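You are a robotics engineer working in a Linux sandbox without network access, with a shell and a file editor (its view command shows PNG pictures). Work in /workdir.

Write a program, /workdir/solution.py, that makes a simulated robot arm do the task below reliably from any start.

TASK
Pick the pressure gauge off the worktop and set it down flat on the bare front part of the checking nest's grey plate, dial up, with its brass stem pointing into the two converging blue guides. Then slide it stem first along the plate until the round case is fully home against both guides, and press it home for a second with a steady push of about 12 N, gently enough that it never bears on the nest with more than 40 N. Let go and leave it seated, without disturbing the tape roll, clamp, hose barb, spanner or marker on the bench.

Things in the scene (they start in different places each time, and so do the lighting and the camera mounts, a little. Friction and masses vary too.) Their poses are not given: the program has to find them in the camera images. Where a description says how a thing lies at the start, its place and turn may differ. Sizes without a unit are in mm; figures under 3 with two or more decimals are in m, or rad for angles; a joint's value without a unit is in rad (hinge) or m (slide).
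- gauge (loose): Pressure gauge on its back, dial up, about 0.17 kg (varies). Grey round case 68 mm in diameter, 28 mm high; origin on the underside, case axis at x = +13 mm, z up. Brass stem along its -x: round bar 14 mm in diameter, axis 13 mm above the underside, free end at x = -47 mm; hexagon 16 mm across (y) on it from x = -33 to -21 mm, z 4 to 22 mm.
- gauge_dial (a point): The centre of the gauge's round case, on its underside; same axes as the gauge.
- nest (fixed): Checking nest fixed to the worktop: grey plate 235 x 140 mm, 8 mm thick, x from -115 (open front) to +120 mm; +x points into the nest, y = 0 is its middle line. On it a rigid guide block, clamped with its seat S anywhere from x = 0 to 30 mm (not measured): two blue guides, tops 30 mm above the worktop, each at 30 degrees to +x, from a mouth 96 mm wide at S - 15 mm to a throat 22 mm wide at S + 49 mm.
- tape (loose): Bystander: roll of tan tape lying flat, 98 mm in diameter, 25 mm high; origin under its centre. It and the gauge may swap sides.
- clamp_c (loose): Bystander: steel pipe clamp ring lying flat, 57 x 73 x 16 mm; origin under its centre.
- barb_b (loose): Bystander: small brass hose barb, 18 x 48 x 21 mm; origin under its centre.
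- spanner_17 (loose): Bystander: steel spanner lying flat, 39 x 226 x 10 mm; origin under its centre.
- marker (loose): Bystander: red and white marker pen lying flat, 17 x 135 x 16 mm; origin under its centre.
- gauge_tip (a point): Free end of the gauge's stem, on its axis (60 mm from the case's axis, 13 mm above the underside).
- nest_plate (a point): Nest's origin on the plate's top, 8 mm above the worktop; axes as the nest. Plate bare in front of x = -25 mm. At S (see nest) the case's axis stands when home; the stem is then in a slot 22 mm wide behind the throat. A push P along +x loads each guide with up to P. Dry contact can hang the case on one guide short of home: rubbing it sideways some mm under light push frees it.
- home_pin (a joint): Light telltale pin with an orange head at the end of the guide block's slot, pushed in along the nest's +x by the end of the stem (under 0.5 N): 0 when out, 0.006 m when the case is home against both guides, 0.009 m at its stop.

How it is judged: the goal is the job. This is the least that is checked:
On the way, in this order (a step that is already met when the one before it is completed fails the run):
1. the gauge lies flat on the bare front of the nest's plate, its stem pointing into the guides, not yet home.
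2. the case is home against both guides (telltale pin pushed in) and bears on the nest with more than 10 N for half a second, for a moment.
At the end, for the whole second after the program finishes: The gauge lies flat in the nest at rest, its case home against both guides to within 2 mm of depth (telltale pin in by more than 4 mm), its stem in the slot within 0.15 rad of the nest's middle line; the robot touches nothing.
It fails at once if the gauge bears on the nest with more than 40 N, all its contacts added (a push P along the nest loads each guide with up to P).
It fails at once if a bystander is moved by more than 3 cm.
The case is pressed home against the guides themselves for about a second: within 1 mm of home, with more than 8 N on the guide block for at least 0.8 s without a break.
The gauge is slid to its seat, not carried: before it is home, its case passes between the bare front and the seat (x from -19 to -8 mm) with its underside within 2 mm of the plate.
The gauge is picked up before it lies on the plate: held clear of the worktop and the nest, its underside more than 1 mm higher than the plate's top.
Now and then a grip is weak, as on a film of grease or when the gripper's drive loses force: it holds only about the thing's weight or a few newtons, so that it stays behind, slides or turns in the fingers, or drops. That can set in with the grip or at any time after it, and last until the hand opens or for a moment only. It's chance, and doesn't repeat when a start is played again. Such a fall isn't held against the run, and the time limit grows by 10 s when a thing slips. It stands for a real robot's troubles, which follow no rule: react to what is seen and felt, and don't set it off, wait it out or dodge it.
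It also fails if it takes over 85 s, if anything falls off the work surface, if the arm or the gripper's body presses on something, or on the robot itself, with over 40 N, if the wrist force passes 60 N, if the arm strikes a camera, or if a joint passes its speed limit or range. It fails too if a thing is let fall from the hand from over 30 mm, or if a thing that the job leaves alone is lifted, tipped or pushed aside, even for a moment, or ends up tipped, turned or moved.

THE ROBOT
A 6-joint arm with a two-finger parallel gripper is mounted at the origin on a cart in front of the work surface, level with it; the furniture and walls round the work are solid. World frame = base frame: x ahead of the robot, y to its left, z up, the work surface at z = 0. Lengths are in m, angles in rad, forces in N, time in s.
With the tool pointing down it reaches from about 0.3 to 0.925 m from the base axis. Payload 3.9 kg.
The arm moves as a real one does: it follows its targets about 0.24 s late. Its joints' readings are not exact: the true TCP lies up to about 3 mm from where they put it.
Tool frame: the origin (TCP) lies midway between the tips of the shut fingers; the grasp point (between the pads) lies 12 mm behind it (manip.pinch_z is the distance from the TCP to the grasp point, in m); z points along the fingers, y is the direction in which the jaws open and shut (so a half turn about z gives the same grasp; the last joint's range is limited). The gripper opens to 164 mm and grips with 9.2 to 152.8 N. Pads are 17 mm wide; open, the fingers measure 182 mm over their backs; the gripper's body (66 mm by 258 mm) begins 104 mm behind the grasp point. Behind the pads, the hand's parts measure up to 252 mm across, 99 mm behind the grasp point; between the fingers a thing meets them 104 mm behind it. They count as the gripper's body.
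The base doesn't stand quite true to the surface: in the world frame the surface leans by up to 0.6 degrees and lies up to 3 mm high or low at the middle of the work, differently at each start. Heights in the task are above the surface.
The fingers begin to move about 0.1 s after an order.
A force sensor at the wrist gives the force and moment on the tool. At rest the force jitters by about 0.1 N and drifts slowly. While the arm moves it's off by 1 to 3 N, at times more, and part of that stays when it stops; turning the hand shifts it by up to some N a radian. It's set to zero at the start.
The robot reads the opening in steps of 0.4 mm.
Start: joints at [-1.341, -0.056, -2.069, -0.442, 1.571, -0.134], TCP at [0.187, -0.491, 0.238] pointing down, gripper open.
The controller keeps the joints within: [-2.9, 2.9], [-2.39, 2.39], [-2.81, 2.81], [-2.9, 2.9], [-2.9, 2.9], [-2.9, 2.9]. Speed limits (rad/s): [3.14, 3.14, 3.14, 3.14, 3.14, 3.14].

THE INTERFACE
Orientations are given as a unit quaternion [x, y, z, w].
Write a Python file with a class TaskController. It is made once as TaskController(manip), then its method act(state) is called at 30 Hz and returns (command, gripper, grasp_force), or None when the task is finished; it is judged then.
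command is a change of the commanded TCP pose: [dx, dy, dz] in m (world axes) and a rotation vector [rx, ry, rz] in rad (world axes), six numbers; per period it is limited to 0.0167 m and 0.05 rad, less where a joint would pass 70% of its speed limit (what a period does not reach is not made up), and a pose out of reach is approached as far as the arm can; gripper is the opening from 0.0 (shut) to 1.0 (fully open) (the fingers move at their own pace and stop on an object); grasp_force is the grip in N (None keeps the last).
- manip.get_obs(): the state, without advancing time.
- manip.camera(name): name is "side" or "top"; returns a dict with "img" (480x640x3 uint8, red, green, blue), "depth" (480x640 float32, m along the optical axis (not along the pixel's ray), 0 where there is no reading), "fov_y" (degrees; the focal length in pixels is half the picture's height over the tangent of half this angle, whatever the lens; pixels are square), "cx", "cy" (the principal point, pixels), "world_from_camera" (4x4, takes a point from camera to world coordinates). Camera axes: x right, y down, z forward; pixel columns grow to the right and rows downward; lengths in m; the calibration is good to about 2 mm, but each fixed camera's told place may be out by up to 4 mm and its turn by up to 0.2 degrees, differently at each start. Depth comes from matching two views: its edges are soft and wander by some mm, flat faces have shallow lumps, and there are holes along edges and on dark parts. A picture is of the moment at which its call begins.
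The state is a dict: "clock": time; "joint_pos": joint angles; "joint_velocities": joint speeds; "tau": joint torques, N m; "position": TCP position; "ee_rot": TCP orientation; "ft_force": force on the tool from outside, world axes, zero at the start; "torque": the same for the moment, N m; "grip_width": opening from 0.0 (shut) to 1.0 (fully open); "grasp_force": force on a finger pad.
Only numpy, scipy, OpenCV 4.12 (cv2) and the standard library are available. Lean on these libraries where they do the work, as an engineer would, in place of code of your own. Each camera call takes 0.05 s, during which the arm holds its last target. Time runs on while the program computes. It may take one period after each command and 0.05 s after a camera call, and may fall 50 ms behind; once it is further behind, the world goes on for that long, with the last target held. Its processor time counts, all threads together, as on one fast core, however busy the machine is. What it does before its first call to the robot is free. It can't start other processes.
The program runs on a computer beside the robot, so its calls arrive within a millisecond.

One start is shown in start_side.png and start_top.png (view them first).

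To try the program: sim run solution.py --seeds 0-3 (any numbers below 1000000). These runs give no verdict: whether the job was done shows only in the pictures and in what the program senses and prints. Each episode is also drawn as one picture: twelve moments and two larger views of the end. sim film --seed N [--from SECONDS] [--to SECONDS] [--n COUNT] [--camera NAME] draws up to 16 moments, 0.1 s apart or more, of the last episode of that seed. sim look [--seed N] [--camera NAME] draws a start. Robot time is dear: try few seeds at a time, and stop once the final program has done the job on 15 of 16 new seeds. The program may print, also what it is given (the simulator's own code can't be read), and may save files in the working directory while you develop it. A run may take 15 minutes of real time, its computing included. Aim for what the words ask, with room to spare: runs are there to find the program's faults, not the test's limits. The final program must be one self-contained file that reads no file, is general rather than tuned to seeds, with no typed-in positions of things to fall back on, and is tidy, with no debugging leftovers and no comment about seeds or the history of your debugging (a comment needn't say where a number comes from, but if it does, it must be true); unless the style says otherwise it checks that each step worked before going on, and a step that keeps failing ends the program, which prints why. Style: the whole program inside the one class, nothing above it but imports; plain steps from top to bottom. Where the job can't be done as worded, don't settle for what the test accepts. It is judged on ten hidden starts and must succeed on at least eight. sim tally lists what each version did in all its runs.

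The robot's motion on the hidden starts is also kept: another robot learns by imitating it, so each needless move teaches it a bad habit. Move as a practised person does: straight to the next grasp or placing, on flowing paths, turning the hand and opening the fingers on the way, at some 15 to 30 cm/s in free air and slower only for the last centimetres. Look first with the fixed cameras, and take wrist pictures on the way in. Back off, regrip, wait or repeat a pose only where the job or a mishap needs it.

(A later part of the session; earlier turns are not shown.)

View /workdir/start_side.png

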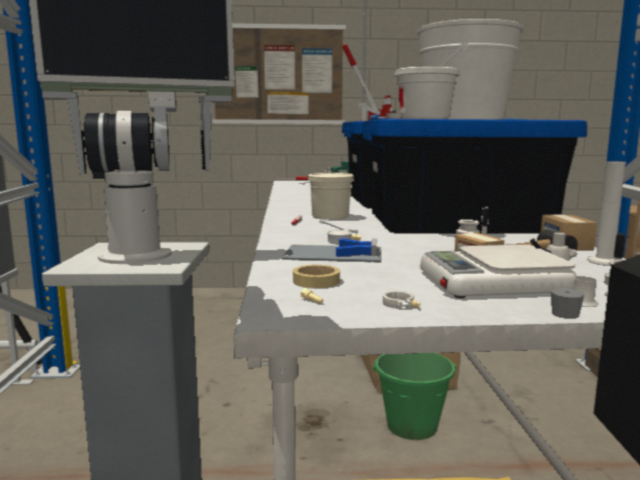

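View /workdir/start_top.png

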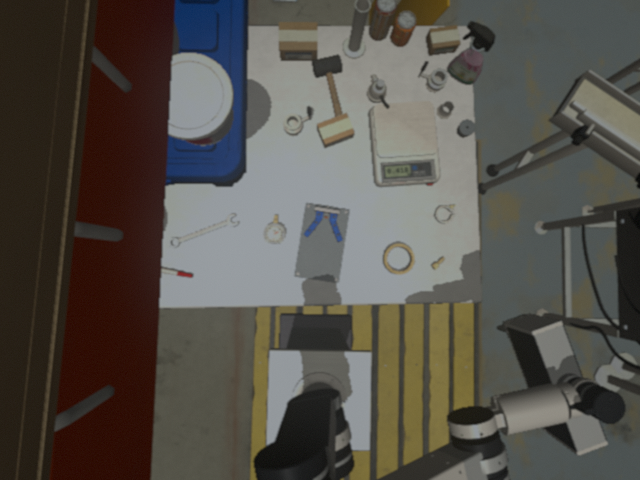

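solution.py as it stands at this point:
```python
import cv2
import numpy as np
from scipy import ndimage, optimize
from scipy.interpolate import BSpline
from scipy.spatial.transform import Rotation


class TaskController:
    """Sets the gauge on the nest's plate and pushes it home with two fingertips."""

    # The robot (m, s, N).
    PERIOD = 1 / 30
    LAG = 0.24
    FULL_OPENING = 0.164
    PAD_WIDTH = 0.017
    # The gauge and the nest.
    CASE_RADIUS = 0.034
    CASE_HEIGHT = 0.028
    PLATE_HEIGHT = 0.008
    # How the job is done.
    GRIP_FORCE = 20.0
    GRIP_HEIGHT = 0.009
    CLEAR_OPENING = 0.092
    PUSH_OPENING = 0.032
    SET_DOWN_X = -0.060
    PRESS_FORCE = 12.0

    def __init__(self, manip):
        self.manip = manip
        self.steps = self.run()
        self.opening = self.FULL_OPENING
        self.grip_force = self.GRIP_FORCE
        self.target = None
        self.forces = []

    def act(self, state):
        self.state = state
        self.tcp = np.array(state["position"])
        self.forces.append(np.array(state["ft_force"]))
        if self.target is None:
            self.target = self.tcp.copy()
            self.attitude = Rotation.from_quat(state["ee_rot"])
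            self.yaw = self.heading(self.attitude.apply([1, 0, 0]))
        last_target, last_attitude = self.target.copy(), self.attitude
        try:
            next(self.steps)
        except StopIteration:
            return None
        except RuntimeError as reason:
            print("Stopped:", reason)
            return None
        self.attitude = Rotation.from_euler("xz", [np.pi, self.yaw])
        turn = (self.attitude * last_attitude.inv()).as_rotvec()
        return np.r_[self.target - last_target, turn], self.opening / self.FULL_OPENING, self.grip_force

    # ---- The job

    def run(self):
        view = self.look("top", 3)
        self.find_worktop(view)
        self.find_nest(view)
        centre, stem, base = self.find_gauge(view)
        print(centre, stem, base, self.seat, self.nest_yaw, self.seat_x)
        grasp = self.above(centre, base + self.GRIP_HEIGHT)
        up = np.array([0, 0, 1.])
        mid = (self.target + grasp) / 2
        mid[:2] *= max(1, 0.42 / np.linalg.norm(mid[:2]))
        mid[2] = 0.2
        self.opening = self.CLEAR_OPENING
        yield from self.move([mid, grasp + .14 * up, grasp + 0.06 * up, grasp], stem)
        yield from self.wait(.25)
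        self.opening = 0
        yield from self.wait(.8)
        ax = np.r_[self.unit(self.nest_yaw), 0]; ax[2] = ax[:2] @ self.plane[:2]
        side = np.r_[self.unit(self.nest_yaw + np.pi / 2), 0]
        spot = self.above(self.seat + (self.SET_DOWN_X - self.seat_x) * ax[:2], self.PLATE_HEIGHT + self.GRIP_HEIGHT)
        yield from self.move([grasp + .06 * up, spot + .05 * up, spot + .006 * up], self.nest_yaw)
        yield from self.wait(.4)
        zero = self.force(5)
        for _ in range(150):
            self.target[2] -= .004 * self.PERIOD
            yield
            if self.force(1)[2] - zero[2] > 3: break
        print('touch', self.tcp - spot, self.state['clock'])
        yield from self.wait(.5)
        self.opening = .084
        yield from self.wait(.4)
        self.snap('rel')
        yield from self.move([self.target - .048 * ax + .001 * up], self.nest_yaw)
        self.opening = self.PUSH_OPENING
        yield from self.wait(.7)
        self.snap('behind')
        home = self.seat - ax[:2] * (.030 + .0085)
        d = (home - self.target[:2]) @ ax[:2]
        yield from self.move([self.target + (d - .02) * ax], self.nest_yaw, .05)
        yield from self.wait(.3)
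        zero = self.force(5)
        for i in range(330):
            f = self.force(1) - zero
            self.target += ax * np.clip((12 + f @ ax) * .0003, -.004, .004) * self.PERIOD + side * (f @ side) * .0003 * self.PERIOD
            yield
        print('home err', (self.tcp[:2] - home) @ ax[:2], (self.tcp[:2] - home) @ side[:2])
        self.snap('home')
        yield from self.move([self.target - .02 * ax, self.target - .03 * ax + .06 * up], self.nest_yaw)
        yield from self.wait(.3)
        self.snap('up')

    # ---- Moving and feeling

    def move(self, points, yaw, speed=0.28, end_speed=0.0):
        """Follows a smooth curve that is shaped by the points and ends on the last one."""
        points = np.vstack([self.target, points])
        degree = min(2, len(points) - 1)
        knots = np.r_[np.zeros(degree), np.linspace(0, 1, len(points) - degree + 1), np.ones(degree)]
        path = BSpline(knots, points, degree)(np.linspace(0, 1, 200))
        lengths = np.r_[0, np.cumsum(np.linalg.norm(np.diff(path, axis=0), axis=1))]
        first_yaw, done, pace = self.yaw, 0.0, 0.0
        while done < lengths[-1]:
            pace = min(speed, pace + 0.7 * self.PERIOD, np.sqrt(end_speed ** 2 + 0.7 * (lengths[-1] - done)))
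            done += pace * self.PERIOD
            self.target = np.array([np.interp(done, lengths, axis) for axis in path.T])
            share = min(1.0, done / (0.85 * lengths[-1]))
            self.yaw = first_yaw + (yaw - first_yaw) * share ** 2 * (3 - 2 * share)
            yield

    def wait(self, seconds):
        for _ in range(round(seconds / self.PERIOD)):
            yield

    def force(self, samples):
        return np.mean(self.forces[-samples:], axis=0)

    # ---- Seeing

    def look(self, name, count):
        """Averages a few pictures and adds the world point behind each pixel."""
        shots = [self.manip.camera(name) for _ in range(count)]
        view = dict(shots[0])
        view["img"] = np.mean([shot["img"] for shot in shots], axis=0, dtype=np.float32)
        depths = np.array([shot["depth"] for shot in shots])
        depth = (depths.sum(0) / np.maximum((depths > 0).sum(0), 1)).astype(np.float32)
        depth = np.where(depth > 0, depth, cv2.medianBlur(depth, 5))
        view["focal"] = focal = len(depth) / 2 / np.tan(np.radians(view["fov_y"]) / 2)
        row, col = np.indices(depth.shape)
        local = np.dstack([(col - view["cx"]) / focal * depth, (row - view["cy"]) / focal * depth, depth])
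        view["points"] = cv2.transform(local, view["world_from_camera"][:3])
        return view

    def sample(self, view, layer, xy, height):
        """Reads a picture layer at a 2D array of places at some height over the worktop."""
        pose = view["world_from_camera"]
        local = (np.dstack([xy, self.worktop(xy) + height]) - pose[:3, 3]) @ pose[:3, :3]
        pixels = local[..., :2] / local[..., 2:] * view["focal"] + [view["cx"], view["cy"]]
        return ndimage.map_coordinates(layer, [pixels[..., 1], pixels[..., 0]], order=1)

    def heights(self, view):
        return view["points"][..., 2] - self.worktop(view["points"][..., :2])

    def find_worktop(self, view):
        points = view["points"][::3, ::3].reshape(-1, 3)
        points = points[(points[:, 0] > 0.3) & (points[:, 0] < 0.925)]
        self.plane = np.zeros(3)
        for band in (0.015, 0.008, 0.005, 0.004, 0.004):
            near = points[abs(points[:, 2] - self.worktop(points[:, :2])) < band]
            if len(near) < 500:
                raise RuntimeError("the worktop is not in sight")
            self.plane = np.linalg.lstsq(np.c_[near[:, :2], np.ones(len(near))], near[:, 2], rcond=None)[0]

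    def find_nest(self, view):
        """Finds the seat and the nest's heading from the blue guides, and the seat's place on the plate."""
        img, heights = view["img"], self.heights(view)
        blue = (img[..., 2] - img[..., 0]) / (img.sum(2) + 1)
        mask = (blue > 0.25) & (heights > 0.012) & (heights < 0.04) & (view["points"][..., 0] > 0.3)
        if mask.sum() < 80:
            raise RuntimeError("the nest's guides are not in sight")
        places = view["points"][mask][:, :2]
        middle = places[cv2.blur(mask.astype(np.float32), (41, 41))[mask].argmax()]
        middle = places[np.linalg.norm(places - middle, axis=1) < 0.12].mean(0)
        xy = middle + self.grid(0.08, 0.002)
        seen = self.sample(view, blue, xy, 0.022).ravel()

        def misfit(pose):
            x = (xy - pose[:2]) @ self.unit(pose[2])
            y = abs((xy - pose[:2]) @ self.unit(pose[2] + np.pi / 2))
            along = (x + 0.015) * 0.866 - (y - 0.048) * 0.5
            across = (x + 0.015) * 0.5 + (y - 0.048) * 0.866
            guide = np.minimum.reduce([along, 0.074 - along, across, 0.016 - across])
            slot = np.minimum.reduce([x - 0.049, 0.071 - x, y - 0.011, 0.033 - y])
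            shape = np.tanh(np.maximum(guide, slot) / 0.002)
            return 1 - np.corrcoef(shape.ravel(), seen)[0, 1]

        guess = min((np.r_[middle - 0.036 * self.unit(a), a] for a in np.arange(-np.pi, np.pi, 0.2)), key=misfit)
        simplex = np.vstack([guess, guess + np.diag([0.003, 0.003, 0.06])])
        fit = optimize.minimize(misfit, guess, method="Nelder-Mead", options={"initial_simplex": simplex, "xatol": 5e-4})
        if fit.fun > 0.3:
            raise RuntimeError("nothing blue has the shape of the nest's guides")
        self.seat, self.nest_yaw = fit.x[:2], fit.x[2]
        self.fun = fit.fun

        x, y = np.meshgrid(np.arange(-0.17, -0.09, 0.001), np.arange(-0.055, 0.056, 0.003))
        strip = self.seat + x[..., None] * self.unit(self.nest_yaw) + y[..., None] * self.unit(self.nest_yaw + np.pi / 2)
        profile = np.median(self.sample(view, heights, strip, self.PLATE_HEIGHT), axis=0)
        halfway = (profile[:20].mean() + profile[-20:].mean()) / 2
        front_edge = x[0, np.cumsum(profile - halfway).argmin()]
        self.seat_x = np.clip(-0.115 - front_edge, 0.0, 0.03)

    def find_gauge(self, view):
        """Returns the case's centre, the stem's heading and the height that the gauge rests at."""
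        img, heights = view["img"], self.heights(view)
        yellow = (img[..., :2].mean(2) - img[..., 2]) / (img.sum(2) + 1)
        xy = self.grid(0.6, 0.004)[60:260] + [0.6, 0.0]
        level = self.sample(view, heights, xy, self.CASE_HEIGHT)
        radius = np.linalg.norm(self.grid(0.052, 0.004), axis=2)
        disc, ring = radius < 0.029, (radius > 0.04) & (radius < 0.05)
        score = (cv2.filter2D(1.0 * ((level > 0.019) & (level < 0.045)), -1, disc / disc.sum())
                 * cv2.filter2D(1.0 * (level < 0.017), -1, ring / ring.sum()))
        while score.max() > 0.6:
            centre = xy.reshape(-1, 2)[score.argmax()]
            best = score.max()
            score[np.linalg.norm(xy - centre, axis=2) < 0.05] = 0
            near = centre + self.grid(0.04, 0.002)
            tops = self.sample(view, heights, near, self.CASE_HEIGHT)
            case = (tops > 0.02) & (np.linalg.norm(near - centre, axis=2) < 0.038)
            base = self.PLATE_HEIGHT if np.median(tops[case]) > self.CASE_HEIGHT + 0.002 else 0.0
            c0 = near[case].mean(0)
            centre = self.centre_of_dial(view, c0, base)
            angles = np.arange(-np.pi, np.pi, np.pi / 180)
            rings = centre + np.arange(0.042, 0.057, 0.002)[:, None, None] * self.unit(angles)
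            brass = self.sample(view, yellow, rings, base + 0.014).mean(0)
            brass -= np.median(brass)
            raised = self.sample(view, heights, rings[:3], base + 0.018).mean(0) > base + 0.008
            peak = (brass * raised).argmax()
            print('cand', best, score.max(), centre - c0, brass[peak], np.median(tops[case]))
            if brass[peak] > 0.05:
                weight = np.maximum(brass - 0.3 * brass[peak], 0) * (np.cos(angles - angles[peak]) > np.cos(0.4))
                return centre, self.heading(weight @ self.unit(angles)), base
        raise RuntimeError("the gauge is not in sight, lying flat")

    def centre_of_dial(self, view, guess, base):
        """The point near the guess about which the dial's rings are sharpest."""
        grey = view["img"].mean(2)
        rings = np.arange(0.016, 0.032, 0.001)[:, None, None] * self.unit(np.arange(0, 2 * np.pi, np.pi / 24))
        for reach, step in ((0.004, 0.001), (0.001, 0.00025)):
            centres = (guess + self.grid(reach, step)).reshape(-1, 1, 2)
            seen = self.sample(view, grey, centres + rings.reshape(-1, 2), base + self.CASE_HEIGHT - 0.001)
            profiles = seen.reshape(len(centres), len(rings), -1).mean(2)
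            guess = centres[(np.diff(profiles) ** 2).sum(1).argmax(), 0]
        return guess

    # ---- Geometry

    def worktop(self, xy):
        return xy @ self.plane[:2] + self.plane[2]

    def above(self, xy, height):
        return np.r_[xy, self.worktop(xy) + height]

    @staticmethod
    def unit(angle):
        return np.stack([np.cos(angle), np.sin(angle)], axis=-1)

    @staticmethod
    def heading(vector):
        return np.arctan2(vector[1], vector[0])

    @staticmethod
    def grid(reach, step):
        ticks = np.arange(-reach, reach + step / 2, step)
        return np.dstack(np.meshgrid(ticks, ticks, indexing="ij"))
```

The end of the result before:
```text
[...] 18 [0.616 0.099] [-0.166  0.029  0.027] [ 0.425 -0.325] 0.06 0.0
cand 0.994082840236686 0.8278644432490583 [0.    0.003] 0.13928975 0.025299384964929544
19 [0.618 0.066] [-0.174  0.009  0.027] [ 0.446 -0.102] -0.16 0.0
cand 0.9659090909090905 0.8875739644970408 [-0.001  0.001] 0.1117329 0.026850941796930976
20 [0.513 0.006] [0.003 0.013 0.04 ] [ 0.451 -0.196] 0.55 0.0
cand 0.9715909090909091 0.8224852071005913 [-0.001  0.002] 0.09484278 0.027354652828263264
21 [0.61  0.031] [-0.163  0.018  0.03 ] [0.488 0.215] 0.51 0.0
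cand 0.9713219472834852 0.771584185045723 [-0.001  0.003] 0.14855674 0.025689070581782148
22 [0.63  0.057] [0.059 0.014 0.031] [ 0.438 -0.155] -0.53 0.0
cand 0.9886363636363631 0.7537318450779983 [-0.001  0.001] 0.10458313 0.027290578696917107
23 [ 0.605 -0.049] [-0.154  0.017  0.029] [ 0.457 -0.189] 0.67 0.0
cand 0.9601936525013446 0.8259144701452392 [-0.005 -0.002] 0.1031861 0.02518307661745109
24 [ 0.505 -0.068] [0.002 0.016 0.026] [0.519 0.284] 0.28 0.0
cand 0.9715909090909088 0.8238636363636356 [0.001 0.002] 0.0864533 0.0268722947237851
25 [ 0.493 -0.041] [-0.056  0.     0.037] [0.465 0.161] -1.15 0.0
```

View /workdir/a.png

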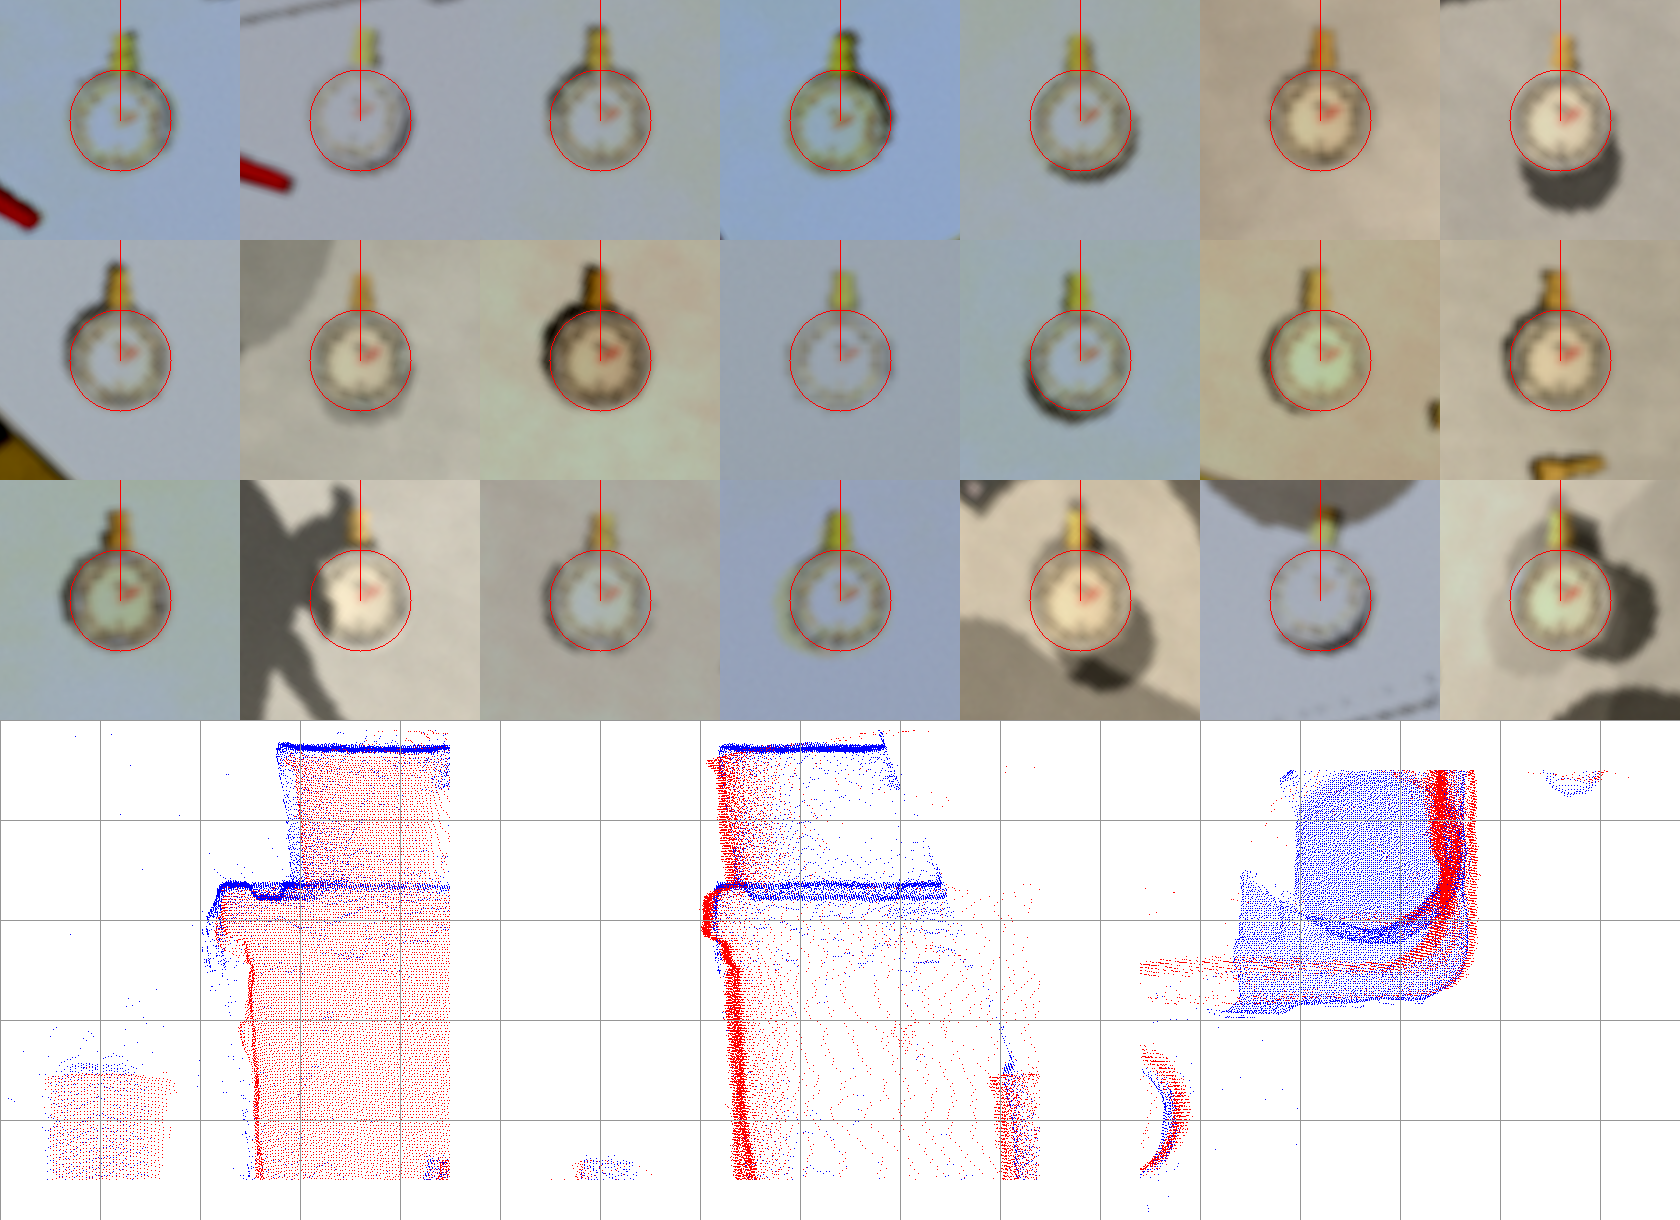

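```bash
cd /workdir; cat > t3.py <<'E'
from solution import *
import pickle,io,contextlib
np.set_printoptions(precision=2,suppress=True,linewidth=200)
class M:
    def __init__(s,d): s.d=d;s.i=0
    def camera(s,n): s.i+=1; return s.d[n][s.i%len(s.d[n])]
def mk(kind):
  def f(self, view, guess, base):
    if kind=='none': return guess
    grey = np.log(view["img"].mean(2)+1)
    r1={'short':.028,'shortclip':.028}.get(kind,.032)
    rings = np.arange(0.016, r1, 0.001)[:, None, None] * self.unit(np.arange(0, 2 * np.pi, np.pi / 24))
    for reach, step in ((0.004, 0.001), (0.001, 0.00025)):
        centres = (guess + self.grid(reach, step)).reshape(-1, 1, 2)
        s = self.sample(view, grey, centres + rings.reshape(-1, 2), base + .026).reshape(len(centres), len(rings), -1)
        d=np.diff(s,axis=1)
        if kind in('mean','short'): sc=(d.mean(2)**2).sum(1)
        elif kind=='med': sc=(np.median(d,2)**2).sum(1)
        else: sc=(np.tanh(d/np.median(abs(d))).mean(2)**2).sum(1)
        guess = centres[sc.argmax(), 0]
    return guess
  return f
V=[]
for i in range(26):
    p=TaskController(M(pickle.load(open(f'data/s{i}.pkl','rb'))));v=p.look('top',3);p.find_worktop(v);p.find_nest(v);V.append((p,v))
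for kind in('none','mean','short','med','clip','shortclip'):
    TaskController.centre_of_dial=mk(kind);R=[]
    for p,v in V:
        with contextlib.redirect_stdout(io.StringIO()): c,a,b=p.find_gauge(v)
        g=p.grid(.02,.0005);xy=c+g[...,:1]*p.unit(a)+g[...,1:]*p.unit(a+np.pi/2);im=v['img']
        r=p.sample(v,(im[...,0]-im[...,1])/(1+im.sum(2)),xy,.026);r-=np.median(r);w=np.maximum(r-.4*r.max(),0)
        R.append(np.r_[(g*w[...,None]).sum((0,1))/w.sum()*1e3,r.max()*100])
    R=np.array(R);print(kind,R.mean(0),R.std(0),R[:,2].min(),np.sort(np.linalg.norm(R[:,:2]-np.median(R,0)[:2],axis=1))[-5:])
def prof(p,v):
    x,y=np.meshgrid(np.arange(.046,.072,.002),np.arange(-.004,.0041,.002));im=v['img']
    xy=p.seat+x[...,None]*p.unit(p.nest_yaw)+y[...,None]*p.unit(p.nest_yaw+np.pi/2)
    return p.sample(v,(im[...,0]-im[...,1])/(1+im.sum(2)),xy,.022).mean(0),p.sample(v,(im[...,1]-im[...,2])/(1+im.sum(2)),xy,.022).mean(0)
for p,v in V[:8]: print(prof(p,v)[0])
d=pickle.load(open('data/r0574_0491.pkl','rb'));p=V[0][0]
for n in('behind','home','up'):
    p.manip=M({'top':[d['snaps'][n][0]]});print(n,*prof(p,p.look('top',1)),sep='\n')
print('mid z',np.array([p.worktop(np.array([.5,0]))*1e3 for p,v in V]))
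L=np.vstack([pickle.load(open(f'data/r{k}.pkl','rb'))['log'] for k in('0574_0491','0647_0588')]);q=L[:,16:22]
print(q[::150]); r=L[:,1]*np.cos(q[:,0])+L[:,2]*np.sin(q[:,0]);print('lat',(-L[:,1]*np.sin(q[:,0])+L[:,2]*np.cos(q[:,0]))[::200])
for s in(1,-1):
    A=np.c_[np.ones(len(q)),np.exp(-1j*q[:,1]),np.exp(-1j*(q[:,1]+s*q[:,2]))];w=np.linalg.lstsq(A,r+1j*L[:,3],rcond=None);print(s,w[0]*1e3,w[1])
E
python3 t3.py
```

```text
none [ 3.38 -4.99  6.19] [0.74 0.95 1.62] 2.2243716716766357 [1.5  1.63 1.67 1.86 2.4 ]
mean [ 4.05 -5.96  6.18] [2.98 2.8  1.65] 2.193467617034912 [6.04 6.19 6.71 7.28 7.93]
short [ 4.04 -5.97  6.19] [1.67 1.18 1.66] 2.121464729309082 [0.78 0.86 1.24 6.98 7.46]
med [ 4.05 -5.67  6.17] [2.45 1.78 1.64] 2.2035088539123535 [4.73 5.34 6.26 6.34 6.61]
clip [ 3.76 -6.03  6.17] [1.16 0.92 1.63] 2.21134614944458 [1.41 1.72 2.46 3.2  5.14]
shortclip [ 3.9  -6.29  6.19] [0.42 0.37 1.63] 2.2416186332702637 [0.72 0.72 0.78 0.99 1.37]
[-0.01 -0.    0.01  0.06  0.12  0.16  0.14  0.09  0.04  0.01  0.    0.    0.01]
[0.   0.   0.03 0.08 0.16 0.18 0.16 0.1  0.05 0.01 0.01 0.01 0.01]
[-0.01 -0.01  0.    0.07  0.13  0.16  0.14  0.08  0.03  0.    0.    0.    0.01]
[0.   0.01 0.03 0.1  0.15 0.18 0.13 0.08 0.03 0.02 0.02 0.02 0.02]
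[-0.01 -0.01  0.    0.04  0.08  0.09  0.08  0.04  0.02  0.    0.    0.01  0.01]
[0.02 0.02 0.03 0.05 0.1  0.1  0.09 0.05 0.02 0.   0.   0.01 0.01]
[-0.01 -0.01  0.    0.03  0.06  0.07  0.05  0.03  0.02  0.01  0.01  0.01  0.01]
[-0.01 -0.01  0.01  0.04  0.09  0.11  0.09  0.05  0.02  0.   -0.    0.    0.  ]
behind
[-0.01 -0.01  0.01  0.06  0.12  0.16  0.14  0.09  0.04  0.01  0.    0.    0.01]
[0.01 0.02 0.02 0.04 0.06 0.08 0.07 0.05 0.03 0.02 0.02 0.02 0.02]
home
[0.05 0.05 0.05 0.05 0.05 0.05 0.07 0.1  0.13 0.13 0.09 0.05 0.02]
[0.1  0.1  0.1  0.1  0.11 0.11 0.11 0.11 0.1  0.08 0.05 0.03 0.02]
up
[0.05 0.05 0.05 0.05 0.05 0.05 0.07 0.1  0.13 0.13 0.09 0.05 0.01]
[0.11 0.1  0.1  0.1  0.1  0.1  0.11 0.11 0.1  0.08 0.05 0.03 0.02]
mid z [ 2.55  2.48  4.5  -0.61 -1.76 -3.48  2.69  4.01 -1.4   0.86 -0.04 -2.07  0.95  1.19  0.23 -0.88  4.48 -3.2  -3.51 -6.41  5.58  4.93  6.5  -0.87  1.14 -6.25]
[[-1.34 -0.06 -2.07 -0.44  1.57 -0.13]
 [ 0.29  0.47 -2.3  -1.2   1.57  0.55]
 [-0.12  0.34 -2.58 -1.35  1.57  0.08]
 [-0.13  0.42 -2.36 -1.22  1.57  0.07]
 [-0.13  0.44 -2.33 -1.19  1.57  0.06]
 [-1.2  -0.08 -2.16 -0.51  1.57 -0.17]
 [ 0.01  0.48 -2.19 -1.1   1.57 -0.17]
 [ 0.01  0.48 -2.23 -1.15  1.57 -0.17]
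 [ 0.02  0.53 -2.12 -1.08  1.57 -0.17]
 [ 0.02  0.53 -2.12 -1.08  1.57 -0.17]]
lat [0.07 0.07 0.07 0.07 0.07 0.07 0.07 0.07]
1 [224.  -30.88j 525.65-42.38j 349.13+43.95j] [0.05]
-1 [222.66 -31.24j   0.89+422.38j   0.13+354.97j] [0.]
```

```bash
cd /workdir; cat > solution.py <<'E'
import cv2
import numpy as np
from scipy import ndimage, optimize
from scipy.interpolate import BSpline
from scipy.spatial.transform import Rotation


class TaskController:
    """Sets the gauge on the nest's plate and pushes it home from behind with two fingertips.

    The guides leave no room for fingers beside the seated case, hence the push from behind.
    The hand's attitude is a yaw (the heading square to the jaws) and a lean about the jaws'
    axis (positive with the fingertips ahead of the wrist). Units are m, rad, N and s.
    """

    # The robot.
    PERIOD = 1 / 30
    FULL_OPENING = 0.164
    HALF_PAD = 0.0085
    UP = np.array([0.0, 0.0, 1.0])
    # The gauge and the nest.
    CASE_RADIUS = 0.034
    CASE_HEIGHT = 0.028
    STEM_REACH = 0.060
    PLATE_HEIGHT = 0.008
    # How the job is done.
    GRIP_FORCE = 14.0
    TIP_HEIGHT = 0.009
    CLEAR_OPENING = 0.090
    PUSH_OPENING = 0.032
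    BODY_MARGIN = 0.015
    CARRY_HEIGHT = 0.045
    SET_DOWN_X = -0.060
    PRESS_FORCE = 12.0
    PRESS_TIME = 1.15

    def __init__(self, manip):
        self.manip = manip
        self.steps = self.run()
        self.opening = self.CLEAR_OPENING
        self.target = None
        self.pace = 0.0
        self.forces = []

    def act(self, state):
        self.tcp = np.array(state["position"])
        self.width = state["grip_width"] * self.FULL_OPENING
        self.forces.append(np.array(state["ft_force"]))
        if self.target is None:
            self.target = self.tcp.copy()
            self.attitude = Rotation.from_quat(state["ee_rot"])
            self.yaw, self.lean = self.heading(self.attitude.apply([1, 0, 0])), 0.0
        last_target, last_attitude = self.target.copy(), self.attitude
        try:
            next(self.steps)
        except StopIteration:
            return None
        except RuntimeError as reason:
            print(f"Stopped: {reason}.")
            return None
        self.attitude = self.hand(self.yaw, self.lean)
        turn = (self.attitude * last_attitude.inv()).as_rotvec()
        return np.r_[self.target - last_target, turn], self.opening / self.FULL_OPENING, self.GRIP_FORCE

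    # ---- The job. Each step yields once a period and returns what went wrong, if anything.

    def run(self):
        view = self.look(3)
        self.find_worktop(view)
        self.find_nest(view)
        self.find_tall_things(view)
        self.plan_push()

        for attempt in range(4):
            if attempt:
                yield from self.clear_the_view()
                view = self.look(3)
            grasp, spot, yaw, spot_yaw, lean = self.plan_grasp(view)
            trouble = ((yield from self.grip(grasp, yaw, lean))
                       or (yield from self.carry_and_set_down(spot, spot_yaw))
                       or (yield from self.get_behind())
                       or (yield from self.slide()))
            if not trouble:
                break
            print(f"Mishap: {trouble}.")
        else:
            raise RuntimeError("the gauge could not be brought to the guides")

        for attempt in range(3):
            if attempt:
                yield from self.rub()
            trouble = yield from self.press()
            if not trouble:
                break
            print(f"Mishap: {trouble}.")

        yield from self.let_go()
        if trouble:
            raise RuntimeError("the gauge could not be pressed home")
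        if not self.pin_is_in():
            raise RuntimeError("the gauge did not stay home")
        print("Done: the gauge was pressed home and is seated.")

    def grip(self, grasp, yaw, lean):
        """Sweeps round the robot's base to the gauge, comes down over the case and grips it."""
        over = grasp + 0.11 * self.UP
        halfway = (self.target + over) / 2
        halfway[:2] *= max(1.0, 0.39 / np.linalg.norm(halfway[:2]))
        free = self.force(5)
        for _ in self.move([halfway, over, grasp + 0.06 * self.UP, grasp], yaw, lean):
            if self.force(2)[2] - free[2] > 12:
                self.halt()
                return "the fingers met something on the way down"
            yield
        yield from self.wait(0.15)
        self.opening = 0.0
        for _ in range(30):
            yield
            if self.width < 2 * self.CASE_RADIUS + 0.002:
                break
        yield from self.wait(0.1)
        if not self.holding():
            return "the fingers did not close on the case"

    def carry_and_set_down(self, spot, yaw):
        """Carries the gauge in a low arc, lowers it until the plate is felt and opens the fingers."""
        rise = self.target + self.CARRY_HEIGHT * self.UP
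        fall = spot + (self.CARRY_HEIGHT - self.PLATE_HEIGHT) * self.UP
        ease = (fall - rise) * 0.03 / max(0.09, np.linalg.norm(fall - rise))
        arc = [rise, rise + ease, fall - ease, fall, spot + 0.003 * self.UP]
        for _ in self.move(arc, yaw, end_speed=0.007):
            if not self.holding():
                return "the gauge slipped out of the fingers"
            if self.force(1)[2] - self.force(20)[2] > 9:
                self.halt()
                break
            yield
        else:
            for _ in self.move([spot - 0.007 * self.UP], speed=0.007):
                if not self.holding():
                    return "the gauge slipped out of the fingers"
                if self.force(1)[2] - self.force(20)[2] > (3 if self.tcp[2] < spot[2] + 0.005 else 6):
                    break
                yield
            self.target[2], self.pace = self.tcp[2], 0.0
        self.opening = self.CLEAR_OPENING
        yield from self.wait(0.15)
        self.spot = spot
        if np.linalg.norm((self.tcp - spot)[:2]) > 0.006:
            return "the gauge came down beside its place"

    def get_behind(self):
        """Draws the open fingers back past the case and narrows them to a fork behind it."""
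        behind = self.pusher(self.spot[:2]) - 0.01 * self.axes[0]
        straight_back = np.r_[self.target[:2] - 0.024 * self.unit(self.yaw), behind[2]]
        yield from self.move([straight_back, behind], self.push_yaw, min(self.push_lean, self.most_lean(behind)))
        self.opening = self.PUSH_OPENING
        yield from self.wait(0.25)
        self.tip = self.find_stem_tip(self.spot[:2])
        if self.tip is None:
            return "the gauge does not lie on the plate with its stem to the guides"

    def slide(self):
        """Slides the gauge to just short of its seat, steering the stem onto the middle line by sight."""
        along, across = self.axes[:2]
        yield from self.move([self.target + 0.038 * along - self.tip[1] / 2 * across],
                             lean=self.push_lean, speed=0.06, end_speed=0.06)
        home = self.pusher(self.seat)
        tip = self.find_stem_tip(self.seat + (self.tcp - home)[:2])
        if tip is None:
            return "the gauge strayed while sliding"
        goal = self.tcp + (self.STEM_REACH - tip[0] - 0.005) * along - tip[1] * across
        goal[2] = home[2]
        self.tare = self.force(25)
        for _ in self.move([goal], speed=0.06, end_speed=0.004, braking=0.06):
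            if self.load()[0] > 4:
                self.halt()
                break
            yield
        self.tare = self.force(25)

    def press(self):
        """Feels the case into its seat, holds a steady push and checks the telltale pin."""
        held = 0.0
        for _ in self.wait(10):
            load = self.load()
            steady = abs(load[0] - self.PRESS_FORCE) < 2.5 and abs(load[1]) < 2.5
            held = held + self.PERIOD if steady else 0.0
            if held > self.PRESS_TIME:
                return None if self.pin_is_in() else "the case hangs short of home"
            if (self.tcp - self.pusher(self.seat)) @ self.axes[0] > 0.015:
                raise RuntimeError("the fingers passed the seat without feeling the gauge")
            self.comply(self.PRESS_FORCE)
            yield
        return "the push did not settle"

    def rub(self):
        """Works a hung case from side to side under a light push."""
        for sideways, seconds in ((0, 0.7), (5, 1.5), (-5, 2.5), (0, 0.5)):
            for _ in self.wait(seconds):
                self.comply(4.0, sideways)
                yield

    def let_go(self):
        self.pace = 0.0
        back = self.target - 0.025 * self.axes[0]
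        yield from self.move([back, back - 0.01 * self.axes[0] + 0.04 * self.UP])
        yield from self.wait(0.25)

    def clear_the_view(self):
        """After a mishap, lifts the hand out of the top camera's line to where the gauge was last."""
        self.halt()
        self.opening = self.CLEAR_OPENING
        reach, bearing = np.linalg.norm(self.tcp[:2]), self.heading(self.tcp)
        if reach < 0.48:
            bearing += np.copysign(0.6, -bearing)
        lookout = np.r_[max(0.35, reach - 0.14) * self.unit(bearing), 0.13]
        yield from self.move([np.r_[self.target[:2], 0.12], lookout], bearing, 0.0)
        yield from self.wait(0.3)

    # ---- Planning

    def plan_push(self):
        """Picks the most upright, square hand that clears the tall things and leaves the stem in view."""
        sight = np.r_[self.seat, 0.0] - self.camera_place
        least = max(0.0, sight @ self.axes[0] / -sight[2] - 0.05)
        options = [(turn, lean) for turn in np.linspace(-0.2, 0.2, 9) for lean in np.arange(least, 0.7, 0.025)]
        for turn, lean in sorted(options, key=lambda option: 0.6 * abs(option[0]) + option[1] ** 2):
            self.push_yaw, self.push_lean = self.nest_yaw + turn, lean
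            if self.clearance(self.pusher(self.seat), self.push_yaw, lean) > self.BODY_MARGIN:
                return
        raise RuntimeError("there is no room for the hand at the nest")

    def plan_grasp(self, view):
        """Picks a grip across the round case that has room both at the gauge and on the plate."""
        centre, stem, base = self.find_gauge(view)
        place = self.seat + (self.SET_DOWN_X - self.seat_x) * self.unit(self.nest_yaw)
        grasp = self.above(centre, base + self.TIP_HEIGHT)
        spot = self.above(place, self.PLATE_HEIGHT + self.TIP_HEIGHT)
        finger = self.grid(0.012, 0.003) + [0.0, self.CLEAR_OPENING / 2 + 0.008]
        limit = min(self.most_lean(grasp), self.most_lean(spot))
        options = []
        for turn in np.linspace(-0.8, 0.8, 17):
            yaw = self.heading(self.unit(stem + turn))
            below = self.sample(view, self.heights(view), self.placed(np.vstack([finger, -finger]), centre, yaw), 0.015)
            crowding = np.mean(below > base + 0.009)
            if crowding < 0.2 and abs(self.heading(centre) - yaw) < 2.65:
                options += [(20 * crowding + abs(turn) + 3 * lean, turn, yaw, lean)
                            for lean in np.unique(np.minimum([0.0, 0.1, 0.2, 0.3], limit))]
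        for _, turn, yaw, lean in sorted(options):
            poses = np.linspace(np.r_[grasp, yaw], np.r_[spot, self.nest_yaw + turn], 6)
            if all(self.clearance(pose[:3], pose[3], lean) > self.BODY_MARGIN for pose in poses):
                return grasp, spot, yaw, self.nest_yaw + turn, lean
        raise RuntimeError("there is no room to grip the gauge")

    def pusher(self, centre):
        """Where the TCP is when both fingertips touch the back of a case that lies on the plate."""
        setback = np.sqrt(self.CASE_RADIUS ** 2 - (self.PUSH_OPENING / 2) ** 2) + self.HALF_PAD * np.cos(self.push_lean)
        height = self.PLATE_HEIGHT + self.TIP_HEIGHT + self.HALF_PAD * np.sin(self.push_lean) / 2
        return self.above(centre - setback * self.unit(self.push_yaw), height)

    def clearance(self, tcp, yaw, lean):
        """The gap, seen from above, between the gripper's body and the tall things."""
        outline = [(x, y, z) for x in (-0.033, 0.033) for y in np.linspace(-0.129, 0.129, 27) for z in (-0.11, -0.28)]
        places = (tcp + self.hand(yaw, lean).apply(outline))[:, :2]
        return min((-cv2.pointPolygonTest(box, tuple(place), True) for box in self.tall_things for place in places),
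                   default=np.inf)

    @staticmethod
    def most_lean(tcp):
        """Leaning draws the wrist towards the base; this much keeps the elbow off its limit."""
        return (np.linalg.norm(tcp[:2]) - 0.40) / 0.33

    # ---- Moving and feeling

    def move(self, points, yaw=None, lean=None, speed=0.28, end_speed=0.0, braking=0.35):
        """Follows a smooth curve that is shaped by the points and ends on the last, turning on the way."""
        points = np.vstack([self.target, points])
        degree = min(2, len(points) - 1)
        knots = np.r_[np.zeros(degree), np.linspace(0, 1, len(points) - degree + 1), np.ones(degree)]
        path = BSpline(knots, points, degree)(np.linspace(0, 1, 200))
        lengths = np.r_[0, np.cumsum(np.linalg.norm(np.diff(path, axis=0), axis=1))]
        first = np.array([self.yaw, self.lean])
        change = np.array([self.yaw if yaw is None else yaw, self.lean if lean is None else lean]) - first
        turning_length = 0.85 * lengths[-1]
        speed = min(speed, 0.8 * turning_length / max(np.linalg.norm(change), 1e-6))
        done = 0.0
        while done < lengths[-1]:
            stoppable = np.sqrt(end_speed ** 2 + 2 * braking * (lengths[-1] - done))
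            self.pace = min(speed, self.pace + 0.7 * self.PERIOD, stoppable)
            done += self.pace * self.PERIOD
            self.target = np.array([np.interp(done, lengths, axis) for axis in path.T])
            share = min(1.0, done / turning_length)
            self.yaw, self.lean = first + change * share ** 2 * (3 - 2 * share)
            yield
        self.pace = end_speed

    def halt(self):
        """Takes the target back to where the lagging arm is now."""
        self.target, self.pace = self.tcp.copy(), 0.0

    def wait(self, seconds):
        for _ in range(round(seconds / self.PERIOD)):
            yield

    def comply(self, push, sideways=0.0):
        """One period's creep towards a push along the nest, giving way sideways and upward."""
        velocity = np.clip(([push, sideways, 0.0] - self.load()) * [0.00028, 0.00035, 0.0002], -0.004, 0.004)
        self.target = self.target + velocity @ self.axes * self.PERIOD

    def force(self, samples):
        return np.median(self.forces[-samples:], axis=0)

    def load(self):
        """The force of the fingers on the gauge, in the nest's axes."""
        return self.axes @ (self.tare - self.force(2))

    def holding(self):
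        return abs(self.width - 2 * self.CASE_RADIUS) < 0.005

    # ---- Seeing

    def look(self, count):
        """Averages a few top pictures and adds the world point behind each pixel, and colour layers."""
        shots = [self.manip.camera("top") for _ in range(count)]
        view = dict(shots[0])
        red, green, blue = cv2.split(np.mean([shot["img"] for shot in shots], axis=0, dtype=np.float32))
        total = red + green + blue + 1
        view.update(light=np.log(total), blue=(blue - red) / total, red=(red - green) / total,
                    yellow=((red + green) / 2 - blue) / total)
        depths = np.array([shot["depth"] for shot in shots])
        depth = (depths.sum(0) / np.maximum((depths > 0).sum(0), 1)).astype(np.float32)
        depth = np.where(depth > 0, depth, cv2.medianBlur(depth, 5))
        view["focal"] = focal = len(depth) / 2 / np.tan(np.radians(view["fov_y"]) / 2)
        row, col = np.indices(depth.shape, sparse=True)
        local = np.dstack([(col - view["cx"]) / focal * depth, (row - view["cy"]) / focal * depth, depth])
        view["points"] = cv2.transform(local, view["world_from_camera"][:3])
        self.camera_place = view["world_from_camera"][:3, 3]
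        return view

    def sample(self, view, layer, xy, height):
        """Reads a picture layer at a 2D array of places at some height over the worktop."""
        pose = view["world_from_camera"]
        local = (np.dstack([xy, self.worktop(xy) + height]) - pose[:3, 3]) @ pose[:3, :3]
        pixels = local[..., :2] / local[..., 2:] * view["focal"] + [view["cx"], view["cy"]]
        return ndimage.map_coordinates(layer, [pixels[..., 1], pixels[..., 0]], order=1)

    def heights(self, view):
        if "heights" not in view:
            view["heights"] = view["points"][..., 2] - self.worktop(view["points"][..., :2])
        return view["heights"]

    def find_worktop(self, view):
        points = view["points"][::3, ::3].reshape(-1, 3)
        points = points[(points[:, 0] > 0.3) & (points[:, 0] < 0.925)]
        self.plane = np.zeros(3)
        for band in (0.015, 0.008, 0.005, 0.004, 0.004):
            near = points[abs(points[:, 2] - self.worktop(points[:, :2])) < band]
            if len(near) < 500:
                raise RuntimeError("the worktop is not in sight")
            self.plane = np.linalg.lstsq(np.c_[near[:, :2], np.ones(len(near))], near[:, 2], rcond=None)[0]

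    def find_tall_things(self, view):
        """Puts a box round each thing on the bench that stands as high as the gripper's body."""
        heights, points = self.heights(view), view["points"]
        tall = ndimage.binary_opening((heights > 0.11) & (heights < 0.55) & (points[..., 0] > 0.35), np.ones((3, 3)))
        count, labels = cv2.connectedComponents(tall.astype(np.uint8))
        things = [points[labels == label][:, :2].astype(np.float32) for label in range(1, count)]
        self.tall_things = [cv2.boxPoints(cv2.minAreaRect(thing)) for thing in things if len(thing) > 40]

    def find_nest(self, view):
        """Finds the seat and the nest's heading from the blue guides, then the plate's front and the pin."""
        heights = self.heights(view)
        mask = (view["blue"] > 0.25) & (heights > 0.012) & (heights < 0.04) & (view["points"][..., 0] > 0.3)
        if mask.sum() < 80:
            raise RuntimeError("the nest's guides are not in sight")
        places = view["points"][mask][:, :2]
        middle = places[cv2.blur(mask.astype(np.float32), (41, 41))[mask].argmax()]
        middle = places[np.linalg.norm(places - middle, axis=1) < 0.12].mean(0)
        xy = middle + self.grid(0.08, 0.002)
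        seen = self.sample(view, view["blue"], xy, 0.022).ravel()

        def misfit(pose):
            x = (xy - pose[:2]) @ self.unit(pose[2])
            y = abs((xy - pose[:2]) @ self.unit(pose[2] + np.pi / 2))
            from_mouth = np.dstack([x + 0.015, y - 0.048])
            along, across = from_mouth @ self.unit(-np.pi / 6), from_mouth @ self.unit(np.pi / 3)
            guide = np.minimum.reduce([along, 0.074 - along, across, 0.016 - across])
            slot_wall = np.minimum.reduce([x - 0.049, 0.071 - x, y - 0.011, 0.033 - y])
            shape = np.tanh(np.maximum(guide, slot_wall) / 0.002)
            return 1 - np.corrcoef(shape.ravel(), seen)[0, 1]

        guess = min((np.r_[middle - 0.036 * self.unit(yaw), yaw] for yaw in np.arange(-np.pi, np.pi, 0.2)), key=misfit)
        options = {"initial_simplex": np.vstack([guess, guess + np.diag([0.003, 0.003, 0.06])]), "xatol": 5e-4}
        fit = optimize.minimize(misfit, guess, method="Nelder-Mead", options=options)
        if fit.fun > 0.3:
            raise RuntimeError("nothing blue has the shape of the nest's guides")
        self.seat, self.nest_yaw = fit.x[:2], fit.x[2]
        self.axes = Rotation.from_euler("z", self.nest_yaw).as_matrix().T

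        strip = self.grid(0.04, 0.001) + [-0.13, 0.0]
        profile = np.median(self.sample(view, heights, self.on_nest(strip), self.PLATE_HEIGHT), axis=1)
        halfway = (profile[:20].mean() + profile[-20:].mean()) / 2
        front_edge = strip[np.cumsum(profile - halfway).argmin(), 0, 0]
        self.seat_x = np.clip(-0.115 - front_edge, 0.0, 0.03)
        self.pin_out = self.find_pin(view)

    def find_gauge(self, view):
        """Looks for a raised disc with a brass stem; returns its centre, the stem's heading and its resting height."""
        heights = self.heights(view)
        xy = self.grid(0.6, 0.004)[60:230] + [0.6, 0.0]
        level = self.sample(view, heights, xy, self.CASE_HEIGHT)
        radius = np.linalg.norm(self.grid(0.052, 0.004), axis=2)
        disc, ring = radius < 0.029, (radius > 0.04) & (radius < 0.05)
        score = (cv2.filter2D(1.0 * ((level > 0.019) & (level < 0.045)), -1, disc / disc.sum())
                 * cv2.filter2D(1.0 * (level < 0.017), -1, ring / ring.sum()))
        while score.max() > 0.7:
            centre = xy.reshape(-1, 2)[score.argmax()]
            score[np.linalg.norm(xy - centre, axis=2) < 0.05] = 0
            near = centre + self.grid(0.04, 0.002)
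            tops = self.sample(view, heights, near, self.CASE_HEIGHT)
            case = (tops > 0.02) & (np.linalg.norm(near - centre, axis=2) < 0.038)
            base = self.PLATE_HEIGHT if np.median(tops[case]) > self.CASE_HEIGHT + 0.0015 else 0.0
            centre = self.centre_of_dial(view, near[case].mean(0), base)
            angles = np.radians(np.arange(360))
            rings = centre + np.arange(0.042, 0.057, 0.002)[:, None, None] * self.unit(angles)
            brass = self.sample(view, view["yellow"], rings, base + 0.014).mean(0)
            brass -= np.median(brass)
            raised_brass = brass * (self.sample(view, heights, rings[:3], base + 0.018).mean(0) > 0.008)
            peak = raised_brass.argmax()
            if raised_brass[peak] > 0.05:
                weight = np.maximum(brass - 0.3 * brass[peak], 0) * (np.cos(angles - angles[peak]) > np.cos(0.4))
                return centre, self.heading(weight @ self.unit(angles)), base
        raise RuntimeError("no gauge is seen lying flat on the bench")

    def centre_of_dial(self, view, guess, base):
        """The point near the guess about which the dial's rings line up best."""
        rings = np.arange(0.016, 0.028, 0.001)[:, None, None] * self.unit(np.arange(0, 2 * np.pi, np.pi / 24))
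        for reach, step in ((0.004, 0.001), (0.001, 0.00025)):
            centres = (guess + self.grid(reach, step)).reshape(-1, 1, 2)
            seen = self.sample(view, view["light"], centres + rings.reshape(-1, 2), base + 0.026)
            slopes = np.diff(seen.reshape(len(centres), len(rings), -1), axis=1)
            agreement = np.tanh(slopes / (np.median(abs(slopes)) + 1e-6)).mean(2)
            guess = centres[(agreement ** 2).sum(1).argmax(), 0]
        return guess

    def find_stem_tip(self, centre):
        """The stem's end, from the seat in the nest's axes, for a case expected at centre; None if it is astray."""
        view = self.look(1)
        expected = np.array([(centre - self.seat) @ self.axes[0, :2] + self.STEM_REACH, 0.0])
        patch = self.grid(0.025, 0.0005) + expected
        brass = self.sample(view, view["yellow"], self.on_nest(patch), self.PLATE_HEIGHT + 0.015)
        brass -= np.median(brass)
        strength = np.percentile(brass, 98)
        if strength < 0.04:
            return None
        labels, _ = ndimage.label(brass > 0.6 * strength)
        stem = patch[labels == np.bincount(labels[labels > 0]).argmax()]
        end = np.percentile(stem[:, 0], 99) + 0.001
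        tip = np.array([end, stem[stem[:, 0] > end - 0.018, 1].mean()])
        return tip if abs(tip - expected).max() < 0.013 else None

    def find_pin(self, view):
        """How far beyond the seat the back of the pin's orange head is."""
        patch = self.grid(0.012, 0.00025) * [1.0, 0.33] + [0.062, 0.0]
        orange = self.sample(view, view["red"], self.on_nest(patch), 0.022).mean(1)
        return patch[orange >= (orange.max() + orange.min()) / 2, 0, 0].max()

    def pin_is_in(self):
        return self.find_pin(self.look(1)) - self.pin_out > 0.004

    # ---- Geometry

    def worktop(self, xy):
        """The worktop's height as the top camera sees it."""
        return xy @ self.plane[:2] + self.plane[2]

    def above(self, xy, height):
        """A place for the TCP. The worktop is near z = 0, so most of its seen offset is the camera's error."""
        return np.r_[xy, self.worktop(xy) - 0.6 * self.worktop(self.seat) + height]

    def on_nest(self, offsets):
        return self.placed(offsets, self.seat, self.nest_yaw)

    def placed(self, offsets, origin, yaw):
        return origin + offsets @ self.unit(np.array([yaw, yaw + np.pi / 2]))

    @staticmethod
    def hand(yaw, lean):
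        return Rotation.from_euler("xyz", [np.pi, -lean, yaw])

    @staticmethod
    def unit(angle):
        return np.stack([np.cos(angle), np.sin(angle)], axis=-1)

    @staticmethod
    def heading(vector):
        return np.arctan2(vector[1], vector[0])

    @staticmethod
    def grid(reach, step):
        ticks = np.arange(-reach, reach + step / 2, step)
        return np.dstack(np.meshgrid(ticks, ticks, indexing="ij"))
E
cat > t4.py <<'E'
from solution import *
import pickle,time
np.set_printoptions(precision=3,suppress=True,linewidth=200)
class M:
    def __init__(s,d): s.d=d;s.i=0
    def camera(s,n): s.i+=1; return s.d[n][s.i%len(s.d[n])]
for i in range(26):
    p=TaskController(M(pickle.load(open(f'data/s{i}.pkl','rb'))));t=time.process_time();v=p.look(3);p.find_worktop(v);p.find_nest(v);p.find_tall_things(v)
    near=[b[np.argsort(np.linalg.norm(b-[.5,.1],axis=1))[:2]].ravel() for b in p.tall_things if -cv2.pointPolygonTest(b,(.5,.1),True)<.42]
    try:
        p.plan_push();g=p.plan_grasp(v)
        print(i,'%.2f'%(time.process_time()-t),p.seat,np.array([p.push_yaw-p.nest_yaw,p.push_lean,g[3]-p.nest_yaw,g[4],p.pin_out]),g[0],near)
    except RuntimeError as e: print(i,e,near)
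E
python3 t4.py
```

```text
0 0.10 [ 0.574 -0.008] [0.    0.058 0.    0.    0.06 ] [0.501 0.223 0.011] [array([0.585, 0.214, 0.612, 0.447], dtype=float32)]
1 0.09 [0.648 0.088] [0.    0.103 0.    0.    0.06 ] [ 0.401 -0.314  0.011] [array([0.541, 0.249, 0.623, 0.525], dtype=float32), array([0.544, 0.373, 0.45 , 0.374], dtype=float32)]
2 0.09 [0.512 0.072] [0.    0.011 0.    0.    0.06 ] [ 0.488 -0.322  0.007] [array([0.575, 0.221, 0.611, 0.469], dtype=float32)]
3 0.09 [0.615 0.026] [0.    0.091 0.    0.    0.059] [0.348 0.262 0.007] [array([0.552, 0.231, 0.611, 0.499], dtype=float32), array([0.479, 0.347, 0.419, 0.367], dtype=float32)]
4 there is no room for the hand at the nest [array([0.565, 0.222, 0.606, 0.485], dtype=float32), array([0.547, 0.464, 0.442, 0.467], dtype=float32)]
5 0.09 [0.566 0.106] [0.    0.056 0.    0.    0.06 ] [0.397 0.267 0.01 ] [array([0.608, 0.198, 0.602, 0.458], dtype=float32)]
6 there is no room to grip the gauge [array([0.526, 0.253, 0.622, 0.544], dtype=float32), array([0.441, 0.388, 0.586, 0.397], dtype=float32)]
7 0.09 [0.595 0.047] [0.    0.069 0.    0.    0.06 ] [ 0.421 -0.156  0.008] [array([0.551, 0.229, 0.599, 0.475], dtype=float32)]
8 0.08 [ 0.618 -0.006] [0.    0.093 0.    0.    0.06 ] [0.391 0.271 0.009] [array([0.564, 0.222, 0.603, 0.468], dtype=float32)]
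9 0.08 [0.53  0.096] [0.    0.037 0.    0.    0.06 ] [ 0.446 -0.129  0.011] [array([0.555, 0.235, 0.614, 0.505], dtype=float32), array([0.511, 0.372, 0.435, 0.394], dtype=float32)]
10 0.08 [ 0.531 -0.087] [0.    0.031 0.    0.    0.06 ] [0.423 0.215 0.012] [array([0.559, 0.217, 0.582, 0.452], dtype=float32)]
11 0.08 [ 0.583 -0.018] [0.    0.084 0.    0.    0.06 ] [0.433 0.29  0.007] [array([0.561, 0.225, 0.598, 0.472], dtype=float32), array([0.504, 0.378, 0.406, 0.406], dtype=float32)]
12 0.08 [ 0.64  -0.016] [0.    0.121 0.    0.    0.059] [ 0.383 -0.199  0.008] [array([0.572, 0.219, 0.599, 0.459], dtype=float32), array([0.474, 0.347, 0.424, 0.364], dtype=float32)]
13 0.10 [ 0.554 -0.058] [0.    0.037 0.6   0.    0.06 ] [0.571 0.149 0.01 ] [array([0.508, 0.279, 0.639, 0.583], dtype=float32), array([0.428, 0.5  , 0.584, 0.502], dtype=float32)]
14 0.08 [0.572 0.059] [0.    0.075 0.    0.    0.06 ] [ 0.546 -0.165  0.01 ] [array([0.511, 0.272, 0.634, 0.585], dtype=float32), array([0.43 , 0.391, 0.587, 0.4  ], dtype=float32)]
15 0.08 [0.54  0.005] [0.    0.044 0.    0.    0.06 ] [0.417 0.195 0.01 ] [array([0.492, 0.285, 1.008, 0.04 ], dtype=float32), array([0.575, 0.496, 0.419, 0.502], dtype=float32)]
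16 0.08 [0.493 0.049] [0.    0.007 0.    0.    0.06 ] [ 0.427 -0.208  0.013] [array([0.584, 0.2  , 0.578, 0.491], dtype=float32)]
17 0.08 [0.591 0.005] [0.   0.07 0.   0.   0.06] [ 0.399 -0.309  0.005] [array([0.556, 0.226, 0.598, 0.471], dtype=float32)]
18 0.40 [0.616 0.099] [0.2   0.574 0.5   0.    0.06 ] [ 0.425 -0.326  0.005] [array([0.547, 0.24 , 0.621, 0.527], dtype=float32), array([0.539, 0.362, 0.436, 0.369], dtype=float32)]
19 0.08 [0.618 0.066] [ 0.     0.094 -0.1    0.     0.059] [ 0.446 -0.102  0.005] [array([0.561, 0.229, 0.599, 0.482], dtype=float32), array([0.537, 0.367, 0.435, 0.375], dtype=float32)]
20 0.08 [0.513 0.006] [0.    0.008 0.    0.    0.06 ] [ 0.451 -0.196  0.013] [array([0.568, 0.214, 0.585, 0.43 ], dtype=float32)]
21 0.08 [0.61  0.031] [0.    0.066 0.    0.    0.06 ] [0.488 0.215 0.011] [array([0.558, 0.239, 0.618, 0.511], dtype=float32), array([0.459, 0.369, 0.553, 0.369], dtype=float32)]
22 0.08 [0.63  0.057] [0.    0.085 0.    0.    0.06 ] [ 0.439 -0.155  0.012] [array([0.566, 0.222, 0.604, 0.476], dtype=float32)]
23 0.08 [ 0.605 -0.049] [0.    0.097 0.    0.    0.06 ] [ 0.457 -0.189  0.009] [array([0.565, 0.225, 0.601, 0.464], dtype=float32)]
24 there is no room to grip the gauge [array([0.537, 0.238, 0.605, 0.511], dtype=float32), array([0.538, 0.438, 0.435, 0.446], dtype=float32)]
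25 0.08 [ 0.493 -0.041] [0.    0.001 0.    0.    0.062] [0.465 0.161 0.006] [array([0.583, 0.218, 0.617, 0.444], dtype=float32)]
```

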